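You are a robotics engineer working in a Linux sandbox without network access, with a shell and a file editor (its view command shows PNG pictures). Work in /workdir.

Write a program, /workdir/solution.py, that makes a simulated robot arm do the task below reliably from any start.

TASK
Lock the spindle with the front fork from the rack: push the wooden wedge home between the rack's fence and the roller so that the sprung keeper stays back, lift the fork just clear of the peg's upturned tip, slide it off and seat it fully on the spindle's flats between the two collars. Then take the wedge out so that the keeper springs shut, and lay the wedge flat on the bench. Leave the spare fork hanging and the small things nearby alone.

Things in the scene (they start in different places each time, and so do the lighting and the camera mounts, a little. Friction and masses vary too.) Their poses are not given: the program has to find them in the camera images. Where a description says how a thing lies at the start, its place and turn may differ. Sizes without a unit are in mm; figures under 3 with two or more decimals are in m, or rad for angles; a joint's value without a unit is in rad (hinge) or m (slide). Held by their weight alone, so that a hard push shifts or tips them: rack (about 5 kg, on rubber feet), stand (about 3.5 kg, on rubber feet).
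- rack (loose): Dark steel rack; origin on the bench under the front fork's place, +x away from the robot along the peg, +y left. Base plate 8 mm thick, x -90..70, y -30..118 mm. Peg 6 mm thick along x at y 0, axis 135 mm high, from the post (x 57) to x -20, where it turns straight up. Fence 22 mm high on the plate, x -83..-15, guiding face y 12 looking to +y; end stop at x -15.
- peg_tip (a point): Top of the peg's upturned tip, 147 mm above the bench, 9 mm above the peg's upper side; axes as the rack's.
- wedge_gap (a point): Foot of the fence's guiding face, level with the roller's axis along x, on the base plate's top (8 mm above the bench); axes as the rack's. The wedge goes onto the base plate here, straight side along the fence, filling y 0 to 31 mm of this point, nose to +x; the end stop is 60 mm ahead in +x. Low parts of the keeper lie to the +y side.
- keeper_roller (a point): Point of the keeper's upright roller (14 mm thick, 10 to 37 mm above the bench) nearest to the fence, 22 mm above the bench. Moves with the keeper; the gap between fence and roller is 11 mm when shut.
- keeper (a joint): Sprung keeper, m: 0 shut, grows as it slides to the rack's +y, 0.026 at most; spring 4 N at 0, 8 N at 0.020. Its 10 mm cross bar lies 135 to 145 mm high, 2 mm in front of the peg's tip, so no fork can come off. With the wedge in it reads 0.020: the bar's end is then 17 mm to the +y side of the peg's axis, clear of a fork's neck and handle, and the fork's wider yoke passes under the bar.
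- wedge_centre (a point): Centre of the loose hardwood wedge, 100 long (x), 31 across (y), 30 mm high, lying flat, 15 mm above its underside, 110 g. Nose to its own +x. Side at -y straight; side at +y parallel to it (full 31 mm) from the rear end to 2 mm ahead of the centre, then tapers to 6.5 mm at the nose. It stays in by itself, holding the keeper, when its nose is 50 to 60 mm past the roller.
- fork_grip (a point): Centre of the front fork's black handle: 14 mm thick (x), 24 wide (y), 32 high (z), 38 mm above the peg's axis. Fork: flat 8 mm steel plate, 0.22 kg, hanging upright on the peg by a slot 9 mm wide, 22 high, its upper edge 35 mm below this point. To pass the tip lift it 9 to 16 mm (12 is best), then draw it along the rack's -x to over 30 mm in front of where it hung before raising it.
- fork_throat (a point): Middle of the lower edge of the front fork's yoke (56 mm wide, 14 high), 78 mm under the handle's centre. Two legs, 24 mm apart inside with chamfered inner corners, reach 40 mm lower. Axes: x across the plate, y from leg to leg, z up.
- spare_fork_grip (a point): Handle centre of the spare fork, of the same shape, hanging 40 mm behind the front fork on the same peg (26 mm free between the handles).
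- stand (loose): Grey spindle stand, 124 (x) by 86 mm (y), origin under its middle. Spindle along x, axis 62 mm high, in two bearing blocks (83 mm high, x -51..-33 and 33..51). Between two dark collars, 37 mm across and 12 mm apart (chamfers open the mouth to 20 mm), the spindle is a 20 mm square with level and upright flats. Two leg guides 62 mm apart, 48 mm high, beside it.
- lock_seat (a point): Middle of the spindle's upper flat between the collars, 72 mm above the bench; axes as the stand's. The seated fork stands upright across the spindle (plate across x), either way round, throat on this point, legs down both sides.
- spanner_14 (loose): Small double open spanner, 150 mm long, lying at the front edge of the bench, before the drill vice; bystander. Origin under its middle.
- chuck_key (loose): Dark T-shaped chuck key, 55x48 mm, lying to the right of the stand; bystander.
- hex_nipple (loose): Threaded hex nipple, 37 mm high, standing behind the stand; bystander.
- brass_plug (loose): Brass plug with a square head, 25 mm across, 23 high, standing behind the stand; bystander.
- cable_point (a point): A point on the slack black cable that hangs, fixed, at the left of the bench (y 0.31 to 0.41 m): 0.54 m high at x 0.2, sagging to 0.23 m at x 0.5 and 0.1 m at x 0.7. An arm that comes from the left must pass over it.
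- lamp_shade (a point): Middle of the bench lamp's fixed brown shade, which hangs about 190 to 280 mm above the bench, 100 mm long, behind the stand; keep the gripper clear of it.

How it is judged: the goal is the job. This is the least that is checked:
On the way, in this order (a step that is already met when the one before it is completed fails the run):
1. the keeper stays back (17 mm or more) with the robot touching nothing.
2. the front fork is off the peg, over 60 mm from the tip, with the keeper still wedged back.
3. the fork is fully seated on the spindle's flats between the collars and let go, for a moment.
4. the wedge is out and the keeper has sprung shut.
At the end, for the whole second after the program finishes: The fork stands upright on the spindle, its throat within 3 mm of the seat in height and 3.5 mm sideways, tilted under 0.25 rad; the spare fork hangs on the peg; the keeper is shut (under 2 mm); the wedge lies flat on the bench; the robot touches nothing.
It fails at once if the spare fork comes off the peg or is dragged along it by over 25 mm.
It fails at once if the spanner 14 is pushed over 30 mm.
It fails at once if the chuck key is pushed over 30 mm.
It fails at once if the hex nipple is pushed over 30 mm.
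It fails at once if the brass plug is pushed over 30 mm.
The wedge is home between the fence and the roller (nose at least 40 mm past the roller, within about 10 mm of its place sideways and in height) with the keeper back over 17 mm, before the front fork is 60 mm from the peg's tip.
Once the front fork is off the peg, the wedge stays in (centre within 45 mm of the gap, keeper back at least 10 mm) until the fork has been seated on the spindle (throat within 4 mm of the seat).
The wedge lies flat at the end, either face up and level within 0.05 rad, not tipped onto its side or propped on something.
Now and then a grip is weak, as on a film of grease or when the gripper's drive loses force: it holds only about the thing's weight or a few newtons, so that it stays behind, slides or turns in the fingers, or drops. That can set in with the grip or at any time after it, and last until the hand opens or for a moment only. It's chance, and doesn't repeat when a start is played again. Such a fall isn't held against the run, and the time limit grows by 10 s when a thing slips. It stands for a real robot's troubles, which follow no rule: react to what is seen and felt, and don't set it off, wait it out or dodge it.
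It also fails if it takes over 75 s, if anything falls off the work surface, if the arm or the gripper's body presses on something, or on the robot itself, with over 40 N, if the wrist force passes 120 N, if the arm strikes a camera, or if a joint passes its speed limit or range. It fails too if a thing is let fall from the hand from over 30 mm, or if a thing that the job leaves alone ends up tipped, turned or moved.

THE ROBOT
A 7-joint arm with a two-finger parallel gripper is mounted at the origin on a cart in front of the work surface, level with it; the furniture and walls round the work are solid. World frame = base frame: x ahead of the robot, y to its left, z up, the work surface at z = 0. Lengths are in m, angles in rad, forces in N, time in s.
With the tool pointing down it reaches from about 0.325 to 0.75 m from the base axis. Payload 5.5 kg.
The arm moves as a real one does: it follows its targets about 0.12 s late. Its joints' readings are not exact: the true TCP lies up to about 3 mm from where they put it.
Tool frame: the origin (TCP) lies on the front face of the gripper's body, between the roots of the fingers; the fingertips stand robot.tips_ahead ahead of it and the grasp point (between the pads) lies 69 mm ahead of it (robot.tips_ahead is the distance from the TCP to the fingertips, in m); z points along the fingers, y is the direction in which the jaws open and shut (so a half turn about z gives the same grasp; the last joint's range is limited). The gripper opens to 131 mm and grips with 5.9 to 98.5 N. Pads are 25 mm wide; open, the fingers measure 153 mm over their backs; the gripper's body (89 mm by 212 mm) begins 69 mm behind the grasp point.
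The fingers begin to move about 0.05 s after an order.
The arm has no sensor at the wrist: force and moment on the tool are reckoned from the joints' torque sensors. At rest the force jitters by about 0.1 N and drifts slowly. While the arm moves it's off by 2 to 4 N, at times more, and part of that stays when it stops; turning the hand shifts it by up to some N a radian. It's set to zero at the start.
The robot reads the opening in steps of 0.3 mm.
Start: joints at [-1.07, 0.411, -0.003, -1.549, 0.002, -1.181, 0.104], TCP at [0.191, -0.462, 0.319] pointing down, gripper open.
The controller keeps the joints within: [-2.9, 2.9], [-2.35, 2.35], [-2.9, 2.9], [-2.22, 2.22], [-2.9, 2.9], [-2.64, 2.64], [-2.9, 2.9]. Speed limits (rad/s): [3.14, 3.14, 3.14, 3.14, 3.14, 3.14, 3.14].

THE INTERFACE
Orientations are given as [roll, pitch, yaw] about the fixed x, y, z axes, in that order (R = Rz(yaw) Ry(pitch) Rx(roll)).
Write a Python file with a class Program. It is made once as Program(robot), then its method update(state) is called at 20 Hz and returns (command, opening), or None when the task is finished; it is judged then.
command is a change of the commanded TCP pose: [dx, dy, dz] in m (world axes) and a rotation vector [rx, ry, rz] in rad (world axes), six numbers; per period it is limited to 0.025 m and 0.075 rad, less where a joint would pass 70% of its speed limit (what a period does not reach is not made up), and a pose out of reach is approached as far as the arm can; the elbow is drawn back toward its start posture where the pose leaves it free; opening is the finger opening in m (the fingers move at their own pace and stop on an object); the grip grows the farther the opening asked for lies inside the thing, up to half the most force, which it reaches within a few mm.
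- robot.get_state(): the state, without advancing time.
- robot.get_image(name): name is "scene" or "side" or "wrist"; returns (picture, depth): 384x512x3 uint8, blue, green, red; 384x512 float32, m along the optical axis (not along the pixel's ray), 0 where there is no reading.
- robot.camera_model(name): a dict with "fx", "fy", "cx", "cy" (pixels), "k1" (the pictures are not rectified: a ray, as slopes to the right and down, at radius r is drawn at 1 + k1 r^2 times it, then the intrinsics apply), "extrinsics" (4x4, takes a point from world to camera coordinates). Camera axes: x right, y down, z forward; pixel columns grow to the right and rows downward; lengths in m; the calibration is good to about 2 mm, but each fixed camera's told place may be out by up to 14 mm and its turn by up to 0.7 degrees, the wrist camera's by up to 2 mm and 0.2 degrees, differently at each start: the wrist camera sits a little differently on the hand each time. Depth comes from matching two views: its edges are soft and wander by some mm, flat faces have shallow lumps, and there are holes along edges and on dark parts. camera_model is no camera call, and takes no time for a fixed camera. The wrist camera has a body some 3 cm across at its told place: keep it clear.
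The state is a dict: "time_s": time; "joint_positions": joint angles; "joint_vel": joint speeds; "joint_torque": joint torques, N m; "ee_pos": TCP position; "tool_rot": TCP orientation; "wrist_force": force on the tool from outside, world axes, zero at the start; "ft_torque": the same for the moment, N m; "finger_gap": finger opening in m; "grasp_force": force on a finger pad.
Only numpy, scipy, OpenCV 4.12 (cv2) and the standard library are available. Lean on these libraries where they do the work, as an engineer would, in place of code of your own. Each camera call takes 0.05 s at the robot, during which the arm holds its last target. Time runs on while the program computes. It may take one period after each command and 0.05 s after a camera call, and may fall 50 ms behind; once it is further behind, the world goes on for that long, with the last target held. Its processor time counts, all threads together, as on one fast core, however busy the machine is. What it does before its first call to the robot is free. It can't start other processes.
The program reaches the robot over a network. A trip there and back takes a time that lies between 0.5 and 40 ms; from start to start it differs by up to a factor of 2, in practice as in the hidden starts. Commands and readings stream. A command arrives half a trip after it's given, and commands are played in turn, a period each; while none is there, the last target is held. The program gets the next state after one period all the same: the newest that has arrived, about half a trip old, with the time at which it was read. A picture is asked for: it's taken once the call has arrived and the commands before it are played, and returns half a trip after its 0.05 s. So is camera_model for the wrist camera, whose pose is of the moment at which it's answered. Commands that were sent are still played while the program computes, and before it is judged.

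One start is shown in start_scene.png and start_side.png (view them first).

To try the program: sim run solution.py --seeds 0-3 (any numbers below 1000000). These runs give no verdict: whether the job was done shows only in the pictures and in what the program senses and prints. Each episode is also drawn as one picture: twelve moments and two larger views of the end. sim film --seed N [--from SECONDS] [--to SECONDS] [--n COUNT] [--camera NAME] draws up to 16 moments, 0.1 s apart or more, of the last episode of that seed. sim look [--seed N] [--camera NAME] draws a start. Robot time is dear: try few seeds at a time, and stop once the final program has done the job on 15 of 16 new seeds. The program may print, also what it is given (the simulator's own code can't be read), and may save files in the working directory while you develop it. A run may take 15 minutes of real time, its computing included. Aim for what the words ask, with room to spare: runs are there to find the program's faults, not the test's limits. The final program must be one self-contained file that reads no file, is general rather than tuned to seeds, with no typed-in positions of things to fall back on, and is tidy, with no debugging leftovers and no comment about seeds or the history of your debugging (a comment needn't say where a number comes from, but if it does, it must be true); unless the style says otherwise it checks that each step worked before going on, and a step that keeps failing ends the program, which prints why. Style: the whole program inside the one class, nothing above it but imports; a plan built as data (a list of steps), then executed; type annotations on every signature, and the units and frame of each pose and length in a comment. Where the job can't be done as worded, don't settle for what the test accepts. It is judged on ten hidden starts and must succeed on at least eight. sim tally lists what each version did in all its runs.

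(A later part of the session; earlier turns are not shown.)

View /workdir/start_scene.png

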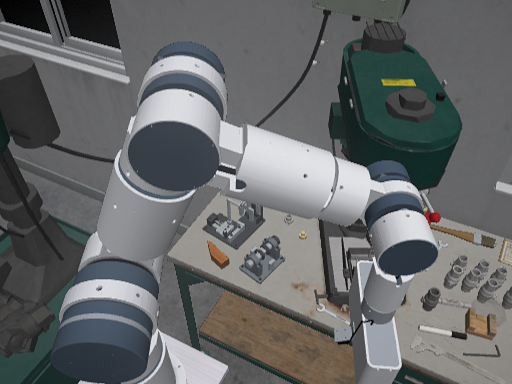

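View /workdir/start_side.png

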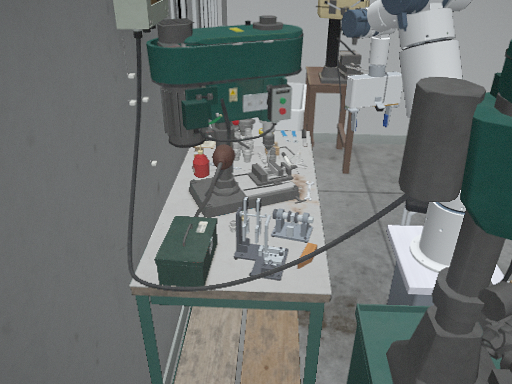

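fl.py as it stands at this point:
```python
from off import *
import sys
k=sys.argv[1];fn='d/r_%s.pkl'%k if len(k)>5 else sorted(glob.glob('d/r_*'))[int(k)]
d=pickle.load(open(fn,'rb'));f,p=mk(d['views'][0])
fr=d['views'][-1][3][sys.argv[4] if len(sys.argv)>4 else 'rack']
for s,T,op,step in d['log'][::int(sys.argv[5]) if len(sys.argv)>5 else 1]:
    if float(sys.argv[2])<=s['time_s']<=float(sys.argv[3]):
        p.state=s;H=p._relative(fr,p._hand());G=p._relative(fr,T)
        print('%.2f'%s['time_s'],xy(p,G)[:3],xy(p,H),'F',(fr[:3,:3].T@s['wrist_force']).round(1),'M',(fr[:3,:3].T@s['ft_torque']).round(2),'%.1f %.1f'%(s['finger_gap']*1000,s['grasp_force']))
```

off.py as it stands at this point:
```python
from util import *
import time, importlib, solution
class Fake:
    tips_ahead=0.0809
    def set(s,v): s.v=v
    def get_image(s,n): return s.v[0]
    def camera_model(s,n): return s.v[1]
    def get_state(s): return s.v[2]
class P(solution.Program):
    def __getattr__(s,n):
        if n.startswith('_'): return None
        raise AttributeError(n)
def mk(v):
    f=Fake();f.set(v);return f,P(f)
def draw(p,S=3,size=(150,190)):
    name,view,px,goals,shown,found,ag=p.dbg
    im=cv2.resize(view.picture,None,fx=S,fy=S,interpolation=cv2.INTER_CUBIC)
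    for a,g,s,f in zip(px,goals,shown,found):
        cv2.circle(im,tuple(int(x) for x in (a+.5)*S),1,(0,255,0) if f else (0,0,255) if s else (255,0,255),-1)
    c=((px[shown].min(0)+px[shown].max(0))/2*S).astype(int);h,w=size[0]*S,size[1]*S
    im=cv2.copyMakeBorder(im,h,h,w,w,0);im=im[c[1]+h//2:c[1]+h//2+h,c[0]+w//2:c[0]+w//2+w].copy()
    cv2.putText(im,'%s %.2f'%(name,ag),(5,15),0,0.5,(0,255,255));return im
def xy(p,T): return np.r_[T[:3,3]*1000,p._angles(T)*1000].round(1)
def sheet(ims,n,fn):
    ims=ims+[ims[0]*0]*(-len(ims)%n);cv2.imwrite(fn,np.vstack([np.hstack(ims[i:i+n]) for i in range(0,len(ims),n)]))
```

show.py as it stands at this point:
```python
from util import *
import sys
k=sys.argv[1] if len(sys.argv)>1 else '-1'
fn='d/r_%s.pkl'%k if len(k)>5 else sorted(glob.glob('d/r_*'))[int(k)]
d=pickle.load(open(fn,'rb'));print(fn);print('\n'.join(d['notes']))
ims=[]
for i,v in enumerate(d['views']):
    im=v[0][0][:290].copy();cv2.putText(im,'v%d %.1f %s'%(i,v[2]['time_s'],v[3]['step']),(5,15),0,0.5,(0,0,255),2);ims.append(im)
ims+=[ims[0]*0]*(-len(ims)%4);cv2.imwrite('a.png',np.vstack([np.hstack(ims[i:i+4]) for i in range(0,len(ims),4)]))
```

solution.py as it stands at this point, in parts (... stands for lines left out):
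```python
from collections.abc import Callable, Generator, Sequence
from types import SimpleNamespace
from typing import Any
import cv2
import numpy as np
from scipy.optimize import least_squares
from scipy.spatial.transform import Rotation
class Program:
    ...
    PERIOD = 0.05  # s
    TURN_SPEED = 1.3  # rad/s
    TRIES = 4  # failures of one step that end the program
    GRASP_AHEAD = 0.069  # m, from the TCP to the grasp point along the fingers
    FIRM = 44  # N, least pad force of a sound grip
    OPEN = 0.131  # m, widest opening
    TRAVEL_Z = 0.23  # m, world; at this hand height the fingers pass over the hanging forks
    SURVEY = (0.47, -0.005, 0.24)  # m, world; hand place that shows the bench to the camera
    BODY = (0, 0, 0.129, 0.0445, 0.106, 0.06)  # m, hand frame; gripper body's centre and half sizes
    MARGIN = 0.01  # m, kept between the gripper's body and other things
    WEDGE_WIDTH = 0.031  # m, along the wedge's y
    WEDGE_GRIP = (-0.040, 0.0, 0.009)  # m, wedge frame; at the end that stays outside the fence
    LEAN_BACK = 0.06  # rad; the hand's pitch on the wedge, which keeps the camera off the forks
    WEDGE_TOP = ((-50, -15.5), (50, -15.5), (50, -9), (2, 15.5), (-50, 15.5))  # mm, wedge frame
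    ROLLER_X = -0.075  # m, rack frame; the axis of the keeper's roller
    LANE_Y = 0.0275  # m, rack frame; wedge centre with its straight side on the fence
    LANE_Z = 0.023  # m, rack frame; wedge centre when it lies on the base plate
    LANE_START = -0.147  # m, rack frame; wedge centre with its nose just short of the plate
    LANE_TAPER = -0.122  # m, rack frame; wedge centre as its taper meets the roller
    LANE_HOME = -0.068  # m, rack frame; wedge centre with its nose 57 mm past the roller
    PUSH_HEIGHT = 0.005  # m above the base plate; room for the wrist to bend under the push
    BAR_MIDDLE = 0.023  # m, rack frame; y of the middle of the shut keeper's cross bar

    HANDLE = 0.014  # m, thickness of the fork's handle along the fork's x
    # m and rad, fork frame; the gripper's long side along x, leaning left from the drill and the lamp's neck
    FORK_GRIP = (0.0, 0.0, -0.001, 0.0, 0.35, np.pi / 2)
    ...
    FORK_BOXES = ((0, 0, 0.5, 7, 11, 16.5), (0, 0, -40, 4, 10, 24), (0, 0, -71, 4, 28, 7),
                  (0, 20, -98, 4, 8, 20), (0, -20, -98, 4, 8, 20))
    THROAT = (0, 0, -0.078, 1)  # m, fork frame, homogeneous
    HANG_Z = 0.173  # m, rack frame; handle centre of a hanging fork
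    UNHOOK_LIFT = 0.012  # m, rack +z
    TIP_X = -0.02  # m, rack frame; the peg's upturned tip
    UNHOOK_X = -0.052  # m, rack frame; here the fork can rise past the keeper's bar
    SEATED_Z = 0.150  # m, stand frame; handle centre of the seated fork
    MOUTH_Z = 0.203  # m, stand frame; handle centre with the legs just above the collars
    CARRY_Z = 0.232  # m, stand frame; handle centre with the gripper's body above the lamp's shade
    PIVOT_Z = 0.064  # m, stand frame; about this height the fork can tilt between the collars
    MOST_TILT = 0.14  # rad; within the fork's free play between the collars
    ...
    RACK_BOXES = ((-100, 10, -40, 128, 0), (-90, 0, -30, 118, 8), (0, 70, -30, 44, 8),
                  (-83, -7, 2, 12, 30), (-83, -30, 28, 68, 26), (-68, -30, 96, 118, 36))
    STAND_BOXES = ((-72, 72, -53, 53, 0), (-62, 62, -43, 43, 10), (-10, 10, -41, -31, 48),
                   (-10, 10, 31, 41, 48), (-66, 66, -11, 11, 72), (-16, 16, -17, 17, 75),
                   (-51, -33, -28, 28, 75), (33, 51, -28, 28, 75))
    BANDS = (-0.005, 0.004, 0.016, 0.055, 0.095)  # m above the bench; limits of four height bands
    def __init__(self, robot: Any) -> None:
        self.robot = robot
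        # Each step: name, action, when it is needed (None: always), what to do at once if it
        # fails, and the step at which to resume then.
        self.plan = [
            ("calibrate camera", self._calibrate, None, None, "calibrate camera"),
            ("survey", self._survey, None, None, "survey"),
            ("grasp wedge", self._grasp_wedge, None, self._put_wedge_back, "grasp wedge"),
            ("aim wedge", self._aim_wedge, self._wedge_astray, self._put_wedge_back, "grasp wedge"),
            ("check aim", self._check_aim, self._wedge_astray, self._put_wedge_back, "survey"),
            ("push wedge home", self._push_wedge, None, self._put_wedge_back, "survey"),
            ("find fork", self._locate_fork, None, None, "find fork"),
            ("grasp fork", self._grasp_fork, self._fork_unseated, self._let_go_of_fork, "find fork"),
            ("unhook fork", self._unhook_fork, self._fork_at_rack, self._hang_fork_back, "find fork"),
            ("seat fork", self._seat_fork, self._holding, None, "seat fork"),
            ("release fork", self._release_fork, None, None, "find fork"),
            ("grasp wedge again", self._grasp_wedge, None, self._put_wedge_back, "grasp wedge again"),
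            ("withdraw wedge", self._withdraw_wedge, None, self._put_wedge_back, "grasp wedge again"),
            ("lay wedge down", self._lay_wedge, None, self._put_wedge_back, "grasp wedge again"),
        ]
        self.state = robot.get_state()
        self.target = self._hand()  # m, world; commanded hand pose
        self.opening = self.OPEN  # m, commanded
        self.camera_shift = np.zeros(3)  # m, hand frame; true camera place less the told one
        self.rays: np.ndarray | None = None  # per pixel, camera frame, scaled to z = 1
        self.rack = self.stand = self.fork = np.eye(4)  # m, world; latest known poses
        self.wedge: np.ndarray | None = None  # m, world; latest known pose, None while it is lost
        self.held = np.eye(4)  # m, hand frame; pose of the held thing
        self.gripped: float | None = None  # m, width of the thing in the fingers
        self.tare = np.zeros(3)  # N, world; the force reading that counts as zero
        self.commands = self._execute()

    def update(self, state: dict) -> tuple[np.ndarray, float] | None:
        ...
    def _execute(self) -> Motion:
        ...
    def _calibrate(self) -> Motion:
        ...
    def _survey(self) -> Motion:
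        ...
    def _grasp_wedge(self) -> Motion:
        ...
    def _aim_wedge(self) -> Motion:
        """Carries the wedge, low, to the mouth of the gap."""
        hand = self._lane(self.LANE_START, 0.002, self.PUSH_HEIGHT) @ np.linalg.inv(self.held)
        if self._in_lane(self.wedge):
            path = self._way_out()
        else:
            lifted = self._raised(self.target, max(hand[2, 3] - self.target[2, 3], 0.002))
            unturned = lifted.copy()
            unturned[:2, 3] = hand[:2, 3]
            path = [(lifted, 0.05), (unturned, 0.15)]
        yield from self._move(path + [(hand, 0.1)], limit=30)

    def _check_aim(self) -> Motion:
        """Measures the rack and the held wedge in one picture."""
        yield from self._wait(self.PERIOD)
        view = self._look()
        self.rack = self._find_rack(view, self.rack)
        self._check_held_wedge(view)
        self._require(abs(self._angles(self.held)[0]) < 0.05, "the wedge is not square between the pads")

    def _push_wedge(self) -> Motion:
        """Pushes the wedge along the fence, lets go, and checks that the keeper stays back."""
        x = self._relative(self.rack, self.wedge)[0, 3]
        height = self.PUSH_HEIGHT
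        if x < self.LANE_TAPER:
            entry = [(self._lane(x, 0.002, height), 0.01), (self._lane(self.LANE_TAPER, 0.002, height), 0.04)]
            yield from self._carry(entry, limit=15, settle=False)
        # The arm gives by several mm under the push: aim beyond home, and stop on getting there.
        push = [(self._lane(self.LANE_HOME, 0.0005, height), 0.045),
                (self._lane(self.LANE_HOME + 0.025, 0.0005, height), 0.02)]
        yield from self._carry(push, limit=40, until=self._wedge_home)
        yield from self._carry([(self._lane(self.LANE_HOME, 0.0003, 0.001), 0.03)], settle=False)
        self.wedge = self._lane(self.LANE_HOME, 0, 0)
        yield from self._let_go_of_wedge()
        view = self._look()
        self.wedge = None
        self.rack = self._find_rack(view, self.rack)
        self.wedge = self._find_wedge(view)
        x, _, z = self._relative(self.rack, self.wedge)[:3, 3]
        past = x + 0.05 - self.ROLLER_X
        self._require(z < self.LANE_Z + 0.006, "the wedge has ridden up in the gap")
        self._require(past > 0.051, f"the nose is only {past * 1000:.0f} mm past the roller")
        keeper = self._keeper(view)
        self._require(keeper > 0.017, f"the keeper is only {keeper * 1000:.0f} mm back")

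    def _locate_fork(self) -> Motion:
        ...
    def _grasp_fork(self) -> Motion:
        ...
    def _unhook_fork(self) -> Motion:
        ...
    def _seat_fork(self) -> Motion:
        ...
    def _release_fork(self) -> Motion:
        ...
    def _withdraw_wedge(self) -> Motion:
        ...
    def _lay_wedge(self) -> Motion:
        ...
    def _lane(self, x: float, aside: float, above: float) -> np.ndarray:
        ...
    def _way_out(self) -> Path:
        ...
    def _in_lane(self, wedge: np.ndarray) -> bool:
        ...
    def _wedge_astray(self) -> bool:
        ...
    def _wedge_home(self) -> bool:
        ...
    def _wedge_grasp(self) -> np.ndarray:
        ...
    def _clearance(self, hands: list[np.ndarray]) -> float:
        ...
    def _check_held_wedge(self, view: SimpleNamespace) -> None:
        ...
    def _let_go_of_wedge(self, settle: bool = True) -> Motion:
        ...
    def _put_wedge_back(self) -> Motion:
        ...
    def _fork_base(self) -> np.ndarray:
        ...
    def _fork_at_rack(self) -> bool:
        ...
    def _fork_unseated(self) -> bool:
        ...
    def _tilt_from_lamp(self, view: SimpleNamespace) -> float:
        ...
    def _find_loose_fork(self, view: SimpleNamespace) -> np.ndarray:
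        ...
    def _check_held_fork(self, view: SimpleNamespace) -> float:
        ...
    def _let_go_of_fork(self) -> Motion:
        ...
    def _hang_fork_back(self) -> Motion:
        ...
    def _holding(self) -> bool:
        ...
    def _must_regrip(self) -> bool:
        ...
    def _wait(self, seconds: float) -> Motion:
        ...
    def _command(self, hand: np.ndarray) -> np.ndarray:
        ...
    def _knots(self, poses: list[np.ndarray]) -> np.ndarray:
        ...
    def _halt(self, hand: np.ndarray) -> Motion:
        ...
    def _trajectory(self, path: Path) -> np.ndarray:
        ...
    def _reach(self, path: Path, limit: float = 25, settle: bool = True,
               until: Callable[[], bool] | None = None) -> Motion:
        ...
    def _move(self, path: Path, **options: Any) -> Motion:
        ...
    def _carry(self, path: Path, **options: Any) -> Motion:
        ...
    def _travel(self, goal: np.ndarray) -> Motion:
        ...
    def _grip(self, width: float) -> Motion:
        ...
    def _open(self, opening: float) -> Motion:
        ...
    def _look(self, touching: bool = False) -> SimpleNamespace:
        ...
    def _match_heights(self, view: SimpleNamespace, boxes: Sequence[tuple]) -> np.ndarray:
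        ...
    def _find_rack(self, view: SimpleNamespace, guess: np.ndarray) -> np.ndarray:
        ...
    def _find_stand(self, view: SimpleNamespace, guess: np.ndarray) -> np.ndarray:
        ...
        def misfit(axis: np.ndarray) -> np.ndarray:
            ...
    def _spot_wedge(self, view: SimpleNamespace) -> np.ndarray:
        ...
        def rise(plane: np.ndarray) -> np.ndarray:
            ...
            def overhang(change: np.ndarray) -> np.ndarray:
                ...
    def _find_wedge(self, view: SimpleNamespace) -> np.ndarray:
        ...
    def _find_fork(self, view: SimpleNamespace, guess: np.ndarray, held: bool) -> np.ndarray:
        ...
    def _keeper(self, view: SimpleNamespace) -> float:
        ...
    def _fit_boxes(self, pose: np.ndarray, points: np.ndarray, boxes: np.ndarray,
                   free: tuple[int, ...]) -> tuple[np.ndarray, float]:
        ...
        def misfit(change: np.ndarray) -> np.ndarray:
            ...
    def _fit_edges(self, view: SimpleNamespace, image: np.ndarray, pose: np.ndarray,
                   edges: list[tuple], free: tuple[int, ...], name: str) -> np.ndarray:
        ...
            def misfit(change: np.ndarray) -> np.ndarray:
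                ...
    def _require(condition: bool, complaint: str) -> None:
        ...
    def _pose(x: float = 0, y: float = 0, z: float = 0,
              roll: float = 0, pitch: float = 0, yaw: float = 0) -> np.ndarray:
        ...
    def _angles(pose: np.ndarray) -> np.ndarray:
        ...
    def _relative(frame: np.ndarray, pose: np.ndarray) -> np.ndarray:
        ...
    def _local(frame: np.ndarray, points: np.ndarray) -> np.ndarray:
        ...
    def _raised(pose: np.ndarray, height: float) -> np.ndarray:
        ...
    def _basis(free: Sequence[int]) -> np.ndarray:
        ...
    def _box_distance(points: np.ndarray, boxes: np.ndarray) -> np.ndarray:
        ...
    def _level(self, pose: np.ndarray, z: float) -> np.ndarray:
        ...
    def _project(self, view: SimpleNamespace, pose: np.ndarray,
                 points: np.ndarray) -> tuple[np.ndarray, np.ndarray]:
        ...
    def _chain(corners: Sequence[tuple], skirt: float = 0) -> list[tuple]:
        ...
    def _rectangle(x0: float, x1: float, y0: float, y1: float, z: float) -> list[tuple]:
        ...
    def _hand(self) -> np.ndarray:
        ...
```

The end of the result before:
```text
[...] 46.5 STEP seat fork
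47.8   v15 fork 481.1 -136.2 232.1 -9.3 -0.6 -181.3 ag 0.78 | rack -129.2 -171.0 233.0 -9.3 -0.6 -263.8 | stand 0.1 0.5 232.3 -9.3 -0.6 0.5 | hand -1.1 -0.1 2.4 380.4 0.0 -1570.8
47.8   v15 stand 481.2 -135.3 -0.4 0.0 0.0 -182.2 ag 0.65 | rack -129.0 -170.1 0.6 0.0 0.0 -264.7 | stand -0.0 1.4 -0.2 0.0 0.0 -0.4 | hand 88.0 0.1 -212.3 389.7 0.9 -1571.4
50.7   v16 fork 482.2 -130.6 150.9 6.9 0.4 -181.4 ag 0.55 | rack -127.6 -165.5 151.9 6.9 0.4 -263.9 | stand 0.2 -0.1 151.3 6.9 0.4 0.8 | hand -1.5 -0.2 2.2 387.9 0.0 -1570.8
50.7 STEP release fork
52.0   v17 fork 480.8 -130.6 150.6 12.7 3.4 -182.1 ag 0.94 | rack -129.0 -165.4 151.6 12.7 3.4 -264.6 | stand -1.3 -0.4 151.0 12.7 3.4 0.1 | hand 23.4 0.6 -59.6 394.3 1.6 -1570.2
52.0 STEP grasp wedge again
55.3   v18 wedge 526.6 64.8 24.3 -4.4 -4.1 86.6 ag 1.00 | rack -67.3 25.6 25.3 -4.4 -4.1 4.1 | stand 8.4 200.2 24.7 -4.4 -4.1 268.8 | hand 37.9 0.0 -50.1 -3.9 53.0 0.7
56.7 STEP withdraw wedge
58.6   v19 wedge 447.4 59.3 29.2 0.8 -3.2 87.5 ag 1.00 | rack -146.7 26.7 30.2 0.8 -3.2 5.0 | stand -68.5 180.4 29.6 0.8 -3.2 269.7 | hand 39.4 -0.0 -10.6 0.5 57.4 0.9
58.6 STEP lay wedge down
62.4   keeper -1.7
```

```bash
cd /workdir && python3 fl.py -1 19.3 22 rack 1 | cut -c1-140; echo; python3 fl.py -1 30.1 31.4 rack 2 | cut -c1-140; python3 - <<'EOF'
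from off import *
d=pickle.load(open(sorted(glob.glob('d/r_*'))[-1],'rb'))
for s,T,op,st in d['log']:
    if 19.9<s['time_s']<21: print('%.2f'%s['time_s'],s['joint_positions'].round(4))
EOF
```

```text
19.30 [-186.9   31.2   34.3] [-188.3   32.6   25.2    0.9  -56.6   27. ] F [ 2.5 -0.5  0.3] M [0.05 0.14 0.1 ] 30.7 49.2
19.35 [-186.7   30.2   36. ] [-190.1   32.9   26.3    2.1  -52.5   25.1] F [ 1.7 -1.4 -2.6] M [0.32 0.76 0.16] 30.7 49.2
19.40 [-186.6   29.2   37.2] [-190.6   33.2   28.2    3.2  -51.3   24.3] F [ 2.4  0.3 -3.7] M [0.26 0.67 0.15] 30.7 49.2
19.45 [-186.4   28.2   37.9] [-190.8   32.5   30.5    3.   -51.4   23. ] F [ 2.3  0.6 -2.4] M [0.12 0.76 0.17] 30.7 49.2
19.50 [-186.3   27.4   38.2] [-190.2   30.9   33.     2.1  -52.    19. ] F [ 1.8  1.2 -1.7] M [-0.35  0.68  0.12] 30.7 49.2
19.55 [-186.2   27.    38.4] [-189.    29.7   35.2    1.6  -53.6   14.5] F [ 3.1 -1.6 -1. ] M [0.25 0.81 0.19] 30.7 49.2
19.60 [-186.2   26.8   38.4] [-187.9   29.1   36.6    1.4  -54.5   10.1] F [ 1.4 -0.8 -1.2] M [0.18 0.38 0.09] 30.7 49.2
19.65 [-186.2   26.8   38.4] [-187.3   28.5   37.4    1.2  -54.2    6. ] F [ 1.4 -0.4 -1.2] M [0.06 0.39 0.07] 30.7 49.2
19.70 [-186.2   26.8   38.4] [-187.1   28.2   37.7    1.   -53.6    2.9] F [ 1.2 -0.3 -1. ] M [0.02 0.42 0.07] 30.7 49.2
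19.75 [-186.2   26.8   38.4] [-186.8   27.9   38.     0.9  -53.4    0.7] F [ 1.4  0.1 -1.2] M [-0.02  0.43  0.08] 30.7 49.2
19.80 [-186.2   26.8   38.4] [-186.7   27.8   38.1    0.9  -53.4   -0.6] F [ 0.5 -0.3 -1.2] M [0.04 0.22 0.03] 30.7 49.2
19.85 [-186.2   26.8   38.4] [-186.6   27.8   38.2    0.9  -53.3   -1.3] F [ 0.1 -0.  -1.6] M [0.02 0.17 0.02] 30.7 49.2
19.90 [-186.2   26.8   38.4] [-186.6   27.6   38.2    0.5  -53.1   -1.2] F [ 0.7 -1.1 -1.6] M [0.24 0.3  0.06] 30.7 49.2
19.95 [-186.2   26.8   38.4] [-186.6   27.6   38.2    0.5  -53.2   -1.2] F [ 0.9 -0.7 -1.3] M [0.16 0.33 0.06] 30.7 49.2
20.05 [-186.1   26.8   38.4] [-186.4   27.6   38.3    0.4  -53.3   -1.3] F [ 1.3 -0.9 -1.3] M [0.2  0.45 0.1 ] 30.7 49.2
20.10 [-185.9   26.8   38.4] [-186.4   27.5   38.3    0.3  -53.3   -1.4] F [ 1.4 -0.3 -1. ] M [0.07 0.44 0.08] 30.7 49.2
20.15 [-185.4   26.8   38.4] [-186.4   27.5   38.3    0.2  -53.3   -1.4] F [ 1.4 -0.3 -1.2] M [0.04 0.48 0.09] 30.7 49.2
20.20 [-184.5   26.7   38.5] [-186.2   27.5   38.3    0.   -53.5   -1.5] F [ 1.  -0.3 -0.7] M [0.03 0.4  0.08] 30.7 49.2
20.25 [-183.3   26.7   38.5] [-185.9   27.5   38.5   -0.2  -53.8   -1.4] F [ 1.   0.  -0.8] M [-0.03  0.4   0.07] 30.7 49.2
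20.30 [-181.7   26.7   38.5] [-185.3   27.4   38.7   -0.4  -54.1   -1.4] F [-0.2 -0.7 -1.3] M [0.18 0.19 0.03] 30.7 49.2
20.35 [-179.8   26.7   38.5] [-184.3   27.2   39.2   -0.9  -55.1   -1.7] F [ 0.8 -1.9 -0.4] M [0.33 0.44 0.1 ] 30.7 49.2
20.40 [-177.8   26.7   38.5] [-182.6   27.2   39.8   -1.1  -56.7   -1.5] F [ 0.5 -0.9 -1. ] M [0.12 0.33 0.05] 30.7 49.2
20.45 [-175.8   26.7   38.5] [-180.6   27.4   40.5   -1.   -58.3   -1.1] F [-1.4 -0.8 -0.1] M [ 0.24 -0.08 -0.05] 30.7 49.2
20.50 [-173.8   26.7   38.5] [-178.4   27.2   41.    -1.3  -59.8   -1.3] F [ 0.2  0.8 -1.1] M [-0.1   0.14  0.01] 30.7 49.2
20.55 [-171.8   26.7   38.5] [-176.6   26.8   40.9   -1.9  -59.6   -2. ] F [ 0.1  0.6 -2. ] M [-0.05  0.13  0.01] 30.7 49.2
20.60 [-169.9   26.7   38.5] [-175.1   26.2   40.6   -2.7  -58.4   -2.7] F [ 0.2 -1.3 -1.4] M [0.32 0.18 0.03] 30.7 49.2
20.65 [-167.9   26.7   38.5] [-173.5   25.4   40.2   -3.7  -57.4   -3.8] F [-1.  -0.9 -1.5] M [ 0.21 -0.06 -0.04] 30.7 49.2
20.70 [-166.2   26.7   38.5] [-173.1   24.8   39.7   -4.4  -54.1   -4.1] F [-3.4 -0.2  1. ] M [0.64 1.1  0.15] 30.7 49.3
20.75 [-164.8   26.7   38.5] [-173.    24.3   39.3   -5.1  -50.1   -4.9] F [-6.8  1.3  2.1] M [0.88 2.18 0.23] 30.7 49.3
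20.80 [-163.8   26.7   38.5] [-173.    24.1   38.8   -5.3  -46.3   -5.4] F [-11.8   3.8   5.2] M [0.71 2.76 0.21] 30.7 49.3
20.85 [-163.1   26.7   38.5] [-172.8   23.9   38.4   -5.6  -43.2   -7.1] F [-12.9   1.8   1.8] M [0.49 3.38 0.03] 30.7 49.3
20.90 [-172.8   23.8   38. ] [-172.8   23.8   38.    -5.7  -40.3   -6.8] F [-16.1   3.1   3.7] M [0.69 3.91 0.09] 30.7 49.3
20.95 [-172.8   23.8   38. ] [-172.7   23.8   37.9   -5.7  -38.    -7.1] F [-17.3   4.    6.1] M [0.73 4.35 0.14] 30.7 49.3
21.00 [-172.8   23.8   38. ] [-172.7   23.5   37.8   -6.   -37.4   -8.3] F [-10.3   1.5  -0.5] M [0.37 3.78 0.06] 30.7 49.2
21.05 [-172.8   23.8   38. ] [-172.8   23.2   37.8   -6.2  -37.1   -9. ] F [-8.3  0.9 -4.4] M [0.61 3.33 0.13] 30.7 49.2
21.10 [-172.8   23.8   38. ] [-172.8   23.1   37.8   -6.4  -37.2   -9. ] F [-6.2  1.2 -4.2] M [0.58 2.73 0.14] 30.7 49.2
21.15 [-172.8   23.8   38. ] [-172.9   22.9   37.8   -6.6  -37.2   -8.7] F [-6.   1.8 -1.9] M [0.58 2.3  0.18] 30.7 49.2
21.20 [-172.8   23.8   38. ] [-172.9   22.8   37.7   -6.9  -37.2   -8.5] F [-4.9  1.7 -1. ] M [0.8  2.26 0.29] 30.7 49.2
21.25 [-172.8   23.8   37.8] [-172.9   22.7   37.8   -7.1  -37.3   -8.5] F [-4.7  1.7 -0.5] M [0.86 2.25 0.31] 30.7 49.2
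21.30 [-172.8   23.8   37.4] [-173.    22.5   37.8   -7.3  -37.2   -8.7] F [-4.3  2.  -0.4] M [0.86 2.23 0.33] 30.7 49.3
21.35 [-172.8   23.8   36.6] [-173.    22.3   37.8   -7.5  -37.2   -8.8] F [-4.1  2.7  0. ] M [0.68 2.17 0.33] 30.7 49.2
21.40 [-172.8   23.8   35.4] [-173.    22.1   37.8   -7.7  -37.2   -9.2] F [-4.3  2.6  0.3] M [0.68 1.96 0.3 ] 30.7 49.3
21.45 [-172.8   23.8   33.8] [-172.9   22.    37.7   -7.6  -37.2   -9.4] F [-4.1  2.1  0.2] M [0.62 1.76 0.25] 30.7 49.3
21.50 [-172.8   23.8   32. ] [-172.9   22.1   37.6   -7.3  -37.3   -9.9] F [-5.2  1.3  1.2] M [0.51 1.65 0.14] 30.7 49.2
21.55 [-172.8   23.8   30.2] [-173.    22.    37.    -7.1  -37.5  -10.2] F [-6.6  1.5  4.3] M [0.52 1.94 0.19] 30.7 49.3
21.60 [-172.8   23.8   28.5] [-173.    21.8   35.8   -7.3  -37.7  -10.7] F [-8.   1.3  4.4] M [0.23 1.62 0.02] 30.7 49.3
21.65 [-173.1   21.6   34.3] [-173.1   21.6   34.3   -7.7  -37.5  -10.9] F [-7.1  1.5  8.3] M [0.26 2.05 0.14] 30.7 49.3
21.70 [-173.1   21.6   34.3] [-173.2   21.5   32.7   -7.9  -37.1  -10.9] F [-6.7  1.8  9.2] M [0.19 1.97 0.16] 30.7 49.3
21.75 [-173.1   21.6   34.3] [-173.2   21.3   32.    -8.   -36.3  -10.8] F [-5.9  2.4  7.7] M [0.69 1.85 0.29] 30.7 49.3
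21.80 [-173.1   21.6   34.3] [-173.2   21.3   32.6   -8.2  -36.4  -10.7] F [-4.5  1.7  4.6] M [0.91 1.54 0.3 ] 30.7 49.3
21.85 [-173.1   21.6   34.3] [-173.2   21.2   32.5   -8.7  -35.4  -10.1] F [-2.1  2.3  4.9] M [0.91 0.69 0.32] 30.7 49.3
21.90 [-173.1   21.6   34.3] [-173.2   21.    32.6   -9.2  -35.3  -10. ] F [-1.5  1.8  3.8] M [0.84 0.61 0.29] 30.7 49.3
21.95 [-173.1   21.6   34.3] [-173.2   20.9   32.7   -9.4  -35.2  -10.4] F [-0.9  1.4  3.3] M [1.   0.59 0.33] 30.7 49.3
22.00 [-173.1   21.6   34.3] [-173.2   20.8   32.6   -9.6  -34.9  -10.5] F [-0.9  2.5  3.7] M [0.93 0.59 0.36] 30.7 49.3

30.18 [-187.6   27.2   37.5] [-187.6   27.2   37.7    0.1  -57.1   -3.8] F [ 1.3 -2.2 -1.2] M [0.49 0.43 0.1 ] 30.7 49.2
30.27 [-186.8   27.    37.8] [-187.7   27.3   37.6    0.6  -56.6   -3.9] F [ 1.8 -2.2 -1. ] M [0.5  0.54 0.14] 30.7 49.2
30.38 [-184.6   26.9   38. ] [-187.7   27.1   37.3    1.8  -55.4   -2.8] F [ 1.6 -2.  -0.3] M [0.39 0.55 0.14] 30.7 49.2
30.48 [-181.1   26.8   38.1] [-186.5   26.8   37.4    3.6  -54.5    0.4] F [ 1.2 -2.   0.1] M [0.32 0.51 0.1 ] 30.7 49.2
30.57 [-177.1   26.8   38.1] [-183.3   26.7   38.1    5.5  -55.8    2.5] F [-0.4  0.5 -1.8] M [-0.09  0.14 -0.01] 30.7 49.2
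30.68 [-173.1   26.8   38.1] [-179.1   26.7   38.7    6.2  -57.3    3.8] F [ 1.5 -1.2 -1.2] M [0.28 0.45 0.1 ] 30.7 49.2
30.77 [-169.2   26.8   38.1] [-175.4   26.8   38.4    6.2  -56.6    5.5] F [ 1.  -1.2 -1.7] M [0.27 0.37 0.08] 30.7 49.2
30.88 [-165.7   26.8   38.1] [-171.6   26.9   38.2    6.   -56.     7.3] F [ 1.5 -1.1 -2.6] M [0.32 0.45 0.11] 30.7 49.2
30.98 [-163.5   26.8   38.1] [-167.9   26.9   38.1    5.9  -55.9    6.8] F [ 0.7 -1.  -1. ] M [0.17 0.27 0.06] 30.7 49.2
31.07 [-162.8   26.8   38.1] [-164.9   26.8   38.1    6.   -55.9    6.2] F [ 0.1 -0.2 -0.6] M [0.01 0.12 0.01] 30.7 49.2
31.18 [-162.7   26.8   38.1] [-163.4   26.8   38.     6.   -55.6    5.9] F [-0.1 -0.9 -0.8] M [0.14 0.11 0.  ] 30.7 49.2
31.27 [-162.5   26.8   38.1] [-162.9   26.8   38.1    5.9  -55.6    5.6] F [ 0.7 -0.5 -0.3] M [0.05 0.3  0.05] 30.7 49.2
31.38 [-161.1   26.7   38.1] [-162.7   26.9   38.2    6.   -55.7    5.5] F [ 0.7 -0.5 -0.9] M [0.07 0.32 0.05] 30.7 49.2
19.95 [ 0.4036  0.6369 -0.1753 -2.0256  0.2223 -0.4434 -0.0153]
20.05 [ 0.4036  0.6369 -0.1754 -2.0255  0.2219 -0.4434 -0.0149]
20.10 [ 0.4037  0.6369 -0.1754 -2.0255  0.2218 -0.4434 -0.0146]
20.15 [ 0.4037  0.6369 -0.1754 -2.0254  0.2215 -0.4435 -0.0144]
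20.20 [ 0.4037  0.6369 -0.1754 -2.0252  0.2211 -0.4434 -0.0139]
20.25 [ 0.4037  0.6369 -0.1754 -2.0246  0.2203 -0.4438 -0.0133]
20.30 [ 0.4037  0.6369 -0.1755 -2.0233  0.2195 -0.4447 -0.0125]
20.35 [ 0.4036  0.6369 -0.1762 -2.0211  0.2182 -0.4459 -0.0114]
20.40 [ 0.4036  0.6369 -0.1765 -2.018   0.2167 -0.4476 -0.0103]
20.45 [ 0.4032  0.6369 -0.1763 -2.0138  0.215  -0.45   -0.009 ]
20.50 [ 0.4021  0.6378 -0.1765 -2.0089  0.2132 -0.4525 -0.0078]
20.55 [ 0.4005  0.6403 -0.1764 -2.0036  0.2115 -0.4554 -0.0066]
20.60 [ 0.3987  0.6433 -0.1764 -1.9985  0.2097 -0.4587 -0.0055]
20.65 [ 0.3967  0.6465 -0.1764 -1.9932  0.2078 -0.4619 -0.0043]
20.70 [ 0.395   0.6495 -0.1762 -1.9887  0.2062 -0.4668 -0.0036]
20.75 [ 0.3933  0.6522 -0.176  -1.9846  0.2047 -0.4721 -0.0026]
20.80 [ 0.3916  0.6546 -0.1752 -1.9809  0.2034 -0.4771 -0.0015]
20.85 [ 0.39    0.6567 -0.1743 -1.9775  0.2017 -0.4814  0.001 ]
20.90 [ 0.3885  0.6584 -0.1733 -1.9747  0.2004 -0.4853  0.0014]
20.95 [ 0.3876  0.6594 -0.1726 -1.9726  0.1993 -0.4885  0.0025]
```

```bash
cd /workdir && python3 - <<'EOF'
s=open('solution.py').read()
def rep(a,b,n=1):
    global s
    assert s.count(a)==n,(a,s.count(a))
    s=s.replace(a,b)
rep('''    LANE_TAPER = -0.122  # m, rack frame; wedge centre as its taper meets the roller
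''','''    LANE_ENTERED = -0.127  # m, rack frame; wedge centre with its nose 6 mm past the fence's end
    ENTRY_ASIDE = 0.004  # m, rack +y; keeps the nose off the fence's square end, toward the round roller
''')
rep('''            ("push wedge home",''','''            ("enter gap", self._enter_gap, None, None, "aim wedge"),
            ("push wedge home",''')
rep("self._lane(self.LANE_START, 0.002, self.PUSH_HEIGHT)","self._lane(self.LANE_START, self.ENTRY_ASIDE, self.PUSH_HEIGHT)")
a=s.index("    def _push_wedge(");b=s.index("        # The arm gives by")
s=s[:a]+'''    def _enter_gap(self) -> Motion:
        """Eases the wedge's nose in between the fence and the roller, unless it is there already."""
        x = self._relative(self.rack, self.wedge)[0, 3]
        if x < self.LANE_ENTERED:
            start, end = (self._lane(at, self.ENTRY_ASIDE, self.PUSH_HEIGHT) for at in (x, self.LANE_ENTERED))
            yield from self._carry([(start, 0.01), (end, 0.025)], limit=15, settle=False)

    def _push_wedge(self) -> Motion:
        """Pushes the wedge along the fence, lets go, and checks that the keeper stays back."""
'''+s[b:]
rep("0.0005, height)","0.0005, self.PUSH_HEIGHT)",2)
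open('solution.py','w').write(s)
EOF
awk 'length>110{print FILENAME": "FNR": "length}' solution.py; grep -n TAPER solution.py
python3 mkdbg.py; cat >> dbg.py <<'EOF'

class Dbg(Program): pass
class Program(Dbg):
    n=0
    def _find_rack(s,v,g):
        T=Dbg._find_rack(s,v,g);s.true=T
        return T
    def _enter_gap(s):
        s.n+=1
        if s.n==1:
            print('FAULT: entry aimed 7 mm toward the fence');s.ENTRY_ASIDE=-0.003
        try: yield from Dbg._enter_gap(s)
        finally: s.ENTRY_ASIDE=0.004
    def update(s,state):
        if s.step=='find fork': s.save();return None
        return Dbg.update(s,state)
EOF
cp dbg.py fh.py; sim run fh.py --seeds 600,9; for k in 1 2; do python3 show.py -$k | sed -n '/check aim/,$p' | cut -c1-130; done; python3 - <<'EOF'
from off import *
for fn in sorted(glob.glob('d/r_*'))[-2:]:
    d=pickle.load(open(fn,'rb'));pk={}
    for s,T,op,st in d['log']: pk[st]=max(pk.get(st,0),round(float(np.linalg.norm(s['wrist_force']))))
    print(pk)
EOF
```

```text
seed 600: ran (36.77 s, 1.29 s of it while the program computed)
  peaks (forces smoothed over 0.04 s; joint_speed as a share of its limit): {'wrist_N': 17.68, 'joint_speed': 0.46}
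  printed:
    11.8 s: 'check aim' failed: the wedge is not square between the pads
    FAULT: entry aimed 7 mm toward the fence
    21.3 s: 'enter gap' failed: the grip has gone weak
    22.3 s: 'check aim' failed: the wedge slid 9 mm and turned 0.11 rad
seed 9: ran (29.11 s, 0.84 s of it while the program computed)
  peaks (forces smoothed over 0.04 s; joint_speed as a share of its limit): {'wrist_N': 45.17, 'joint_speed': 0.39}
  printed:
    FAULT: entry aimed 7 mm toward the fence
    14.3 s: 'push wedge home' failed: the hand met over 40 N of resistance
seed 9 drawn, picture: /workdir/pics/film_96_9.png
seed 600 drawn, picture: /workdir/pics/film_96_600.png
2 run
11.1 STEP check aim
11.2   v3 rack 584.0 2.0 1.5 0.0 0.0 49.8 ag 0.83 | rack -1.7 -0.3 -0.2 0.0 0.0 2.0 | stand 115.9 157.3 -0.2 0.0 0.0 -108.7 | hand
11.2   v3 wedge 436.8 27.0 29.4 2.2 2.2 53.4 ag 1.00 | rack -145.8 32.4 27.9 2.2 2.2 3.6 | stand -25.6 205.3 27.7 2.2 2.2 -105.1 |
11.2 STEP enter gap
13.2 STEP push wedge home
15.8 STEP survey
17.6   v4 rack 585.9 1.8 2.2 0.0 0.0 48.7 ag 0.87 | rack 1.8 -0.2 0.7 0.0 0.0 -1.1 | stand 117.6 156.9 0.5 0.0 0.0 -109.8 | hand 1
17.6   v4 stand 494.5 -172.1 2.2 0.0 0.0 159.2 ag 0.98 | rack -99.7 -169.3 0.0 0.0 0.0 110.4 | stand -0.1 -0.5 0.5 0.0 0.0 0.6 | h
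17.6 STEP grasp wedge
20.0   v5 wedge 449.5 20.3 20.2 -0.5 -97.0 39.3 ag 1.00 | rack -135.3 25.1 18.1 -0.5 -97.0 -9.5 | stand -13.9 196.9 18.1 -0.5 -97.
21.4 STEP aim wedge
22.6 STEP check aim
22.7   v6 rack 584.0 2.5 0.9 0.0 0.0 52.2 ag 0.83 | rack -1.8 0.8 -1.2 0.0 0.0 3.5 | stand 116.1 158.1 -1.2 0.0 0.0 -107.0 | hand 
22.7   v6 wedge 437.1 26.0 30.3 -4.3 1.2 47.6 ag 1.00 | rack -145.4 31.1 29.4 -4.3 1.2 -4.6 | stand -25.2 204.5 28.2 -4.3 1.2 -111
22.7 STEP enter gap
24.0 STEP push wedge home
27.8   v7 rack 585.0 2.2 1.2 0.0 0.0 48.4 ag 0.81 | rack 1.0 -0.4 0.3 0.0 0.0 -3.8 | stand 117.0 157.6 -0.9 0.0 0.0 -110.8 | hand 
27.8   v7 wedge 516.9 26.9 25.0 -3.8 -8.6 54.1 ag 1.00 | rack -66.8 27.9 23.7 -3.8 -8.6 5.7 | stand 53.7 192.7 22.8 -3.8 -8.6 -105
27.8   keeper 19.7
27.8 STEP find fork
11.7 STEP check aim
11.8   v3 rack 595.1 41.3 0.7 0.0 0.0 83.6 ag 0.76 | rack -1.3 -1.3 1.1 0.0 0.0 4.5 | stand 78.8 190.0 1.1 0.0 0.0 273.3 | hand 18
11.8   v3 wedge 447.8 65.7 27.8 228.8 2.7 102.8 ag 0.64 | rack -144.7 36.6 27.1 228.8 2.7 19.2 | stand -70.4 186.1 28.2 228.8 2.7 
13.7 STEP survey
15.5   v4 rack 596.6 41.7 -0.0 0.0 0.0 79.6 ag 0.92 | rack 1.5 0.3 -0.7 0.0 0.0 -4.0 | stand 80.2 190.6 0.4 0.0 0.0 269.3 | hand 1
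15.5   v4 stand 482.3 -130.7 -0.0 0.0 0.0 -191.6 ag 0.88 | rack -127.7 -162.8 0.0 0.0 0.0 -271.2 | stand 0.4 -0.3 0.4 0.0 0.0 -1.8
15.5 STEP grasp wedge
17.6   v5 wedge 446.4 67.9 14.9 -4.4 -4.0 108.9 ag 1.00 | rack -147.7 38.0 14.9 -4.4 -4.0 29.3 | stand -73.0 188.8 14.9 -4.4 -4.0 
19.0 STEP aim wedge
19.9 STEP check aim
20.0   v6 rack 595.1 41.8 0.4 0.0 0.0 81.3 ag 0.75 | rack -1.5 0.2 0.4 0.0 0.0 1.7 | stand 77.9 191.5 0.4 0.0 0.0 272.9 | hand 183
20.0   v6 wedge 446.9 61.9 28.1 1.8 -1.5 82.1 ag 1.00 | rack -146.0 32.1 27.7 1.8 -1.5 0.8 | stand -71.4 183.0 28.1 1.8 -1.5 273.6
20.0 STEP enter gap
21.3 STEP aim wedge
22.2 STEP check aim
22.3   v7 rack 595.0 41.9 0.3 0.0 0.0 82.0 ag 0.75 | rack -0.1 0.1 -0.0 0.0 0.0 0.7 | stand 77.8 191.6 0.4 0.0 0.0 273.6 | hand 18
22.3   v7 wedge 444.9 61.2 20.6 -1.1 108.6 81.7 ag 1.00 | rack -147.9 31.6 20.3 -1.1 108.6 -0.4 | stand -73.2 182.0 20.6 -1.1 108.
23.9 STEP survey
25.9   v8 rack 596.5 42.0 0.2 0.0 0.0 79.6 ag 0.93 | rack 1.5 0.0 -0.1 0.0 0.0 -2.5 | stand 79.2 192.0 0.3 0.0 0.0 271.1 | hand 12
25.9   v8 stand 482.1 -130.4 0.2 0.0 0.0 -192.2 ag 0.93 | rack -127.7 -162.8 0.0 0.0 0.0 -271.7 | stand -0.2 0.9 0.3 0.0 0.0 -0.6 
25.9 STEP grasp wedge
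28.3   v9 wedge 444.7 61.9 15.0 4.0 -5.4 104.1 ag 1.00 | rack -149.7 31.8 14.7 4.0 -5.4 24.6 | stand -73.5 182.6 14.7 4.0 -5.4 296
29.7 STEP aim wedge
30.6 STEP check aim
30.7   v10 rack 595.1 41.9 0.4 0.0 0.0 81.4 ag 0.75 | rack -1.4 -0.0 0.1 0.0 0.0 1.9 | stand 78.0 191.7 0.1 0.0 0.0 273.6 | hand 1
30.7   v10 wedge 447.1 61.5 28.3 1.9 0.2 72.7 ag 1.00 | rack -145.8 31.6 27.9 1.9 0.2 -8.7 | stand -71.0 182.7 28.0 1.9 0.2 264.9 
30.7 STEP enter gap
31.9 STEP push wedge home
35.4   v11 rack 595.6 42.5 0.3 0.0 0.0 80.3 ag 0.82 | rack 0.6 0.6 -0.0 0.0 0.0 -1.2 | stand 78.3 192.4 0.1 0.0 0.0 272.4 | hand 1
35.4   v11 wedge 527.3 64.9 25.8 -10.5 -2.4 90.7 ag 1.00 | rack -66.3 27.8 25.5 -10.5 -2.4 10.4 | stand 7.0 201.4 25.6 -10.5 -2.4 
35.4   keeper 19.4
35.4 STEP find fork
{'calibrate camera': 3, 'survey': 5, 'grasp wedge': 8, 'aim wedge': 13, 'check aim': 21, 'enter gap': 4, 'push wedge home': 17, 'find fork': 3}
{'calibrate camera': 5, 'survey': 6, 'grasp wedge': 7, 'aim wedge': 11, 'check aim': 3, 'enter gap': 15, 'push wedge home': 47, 'find fork': 3}
```

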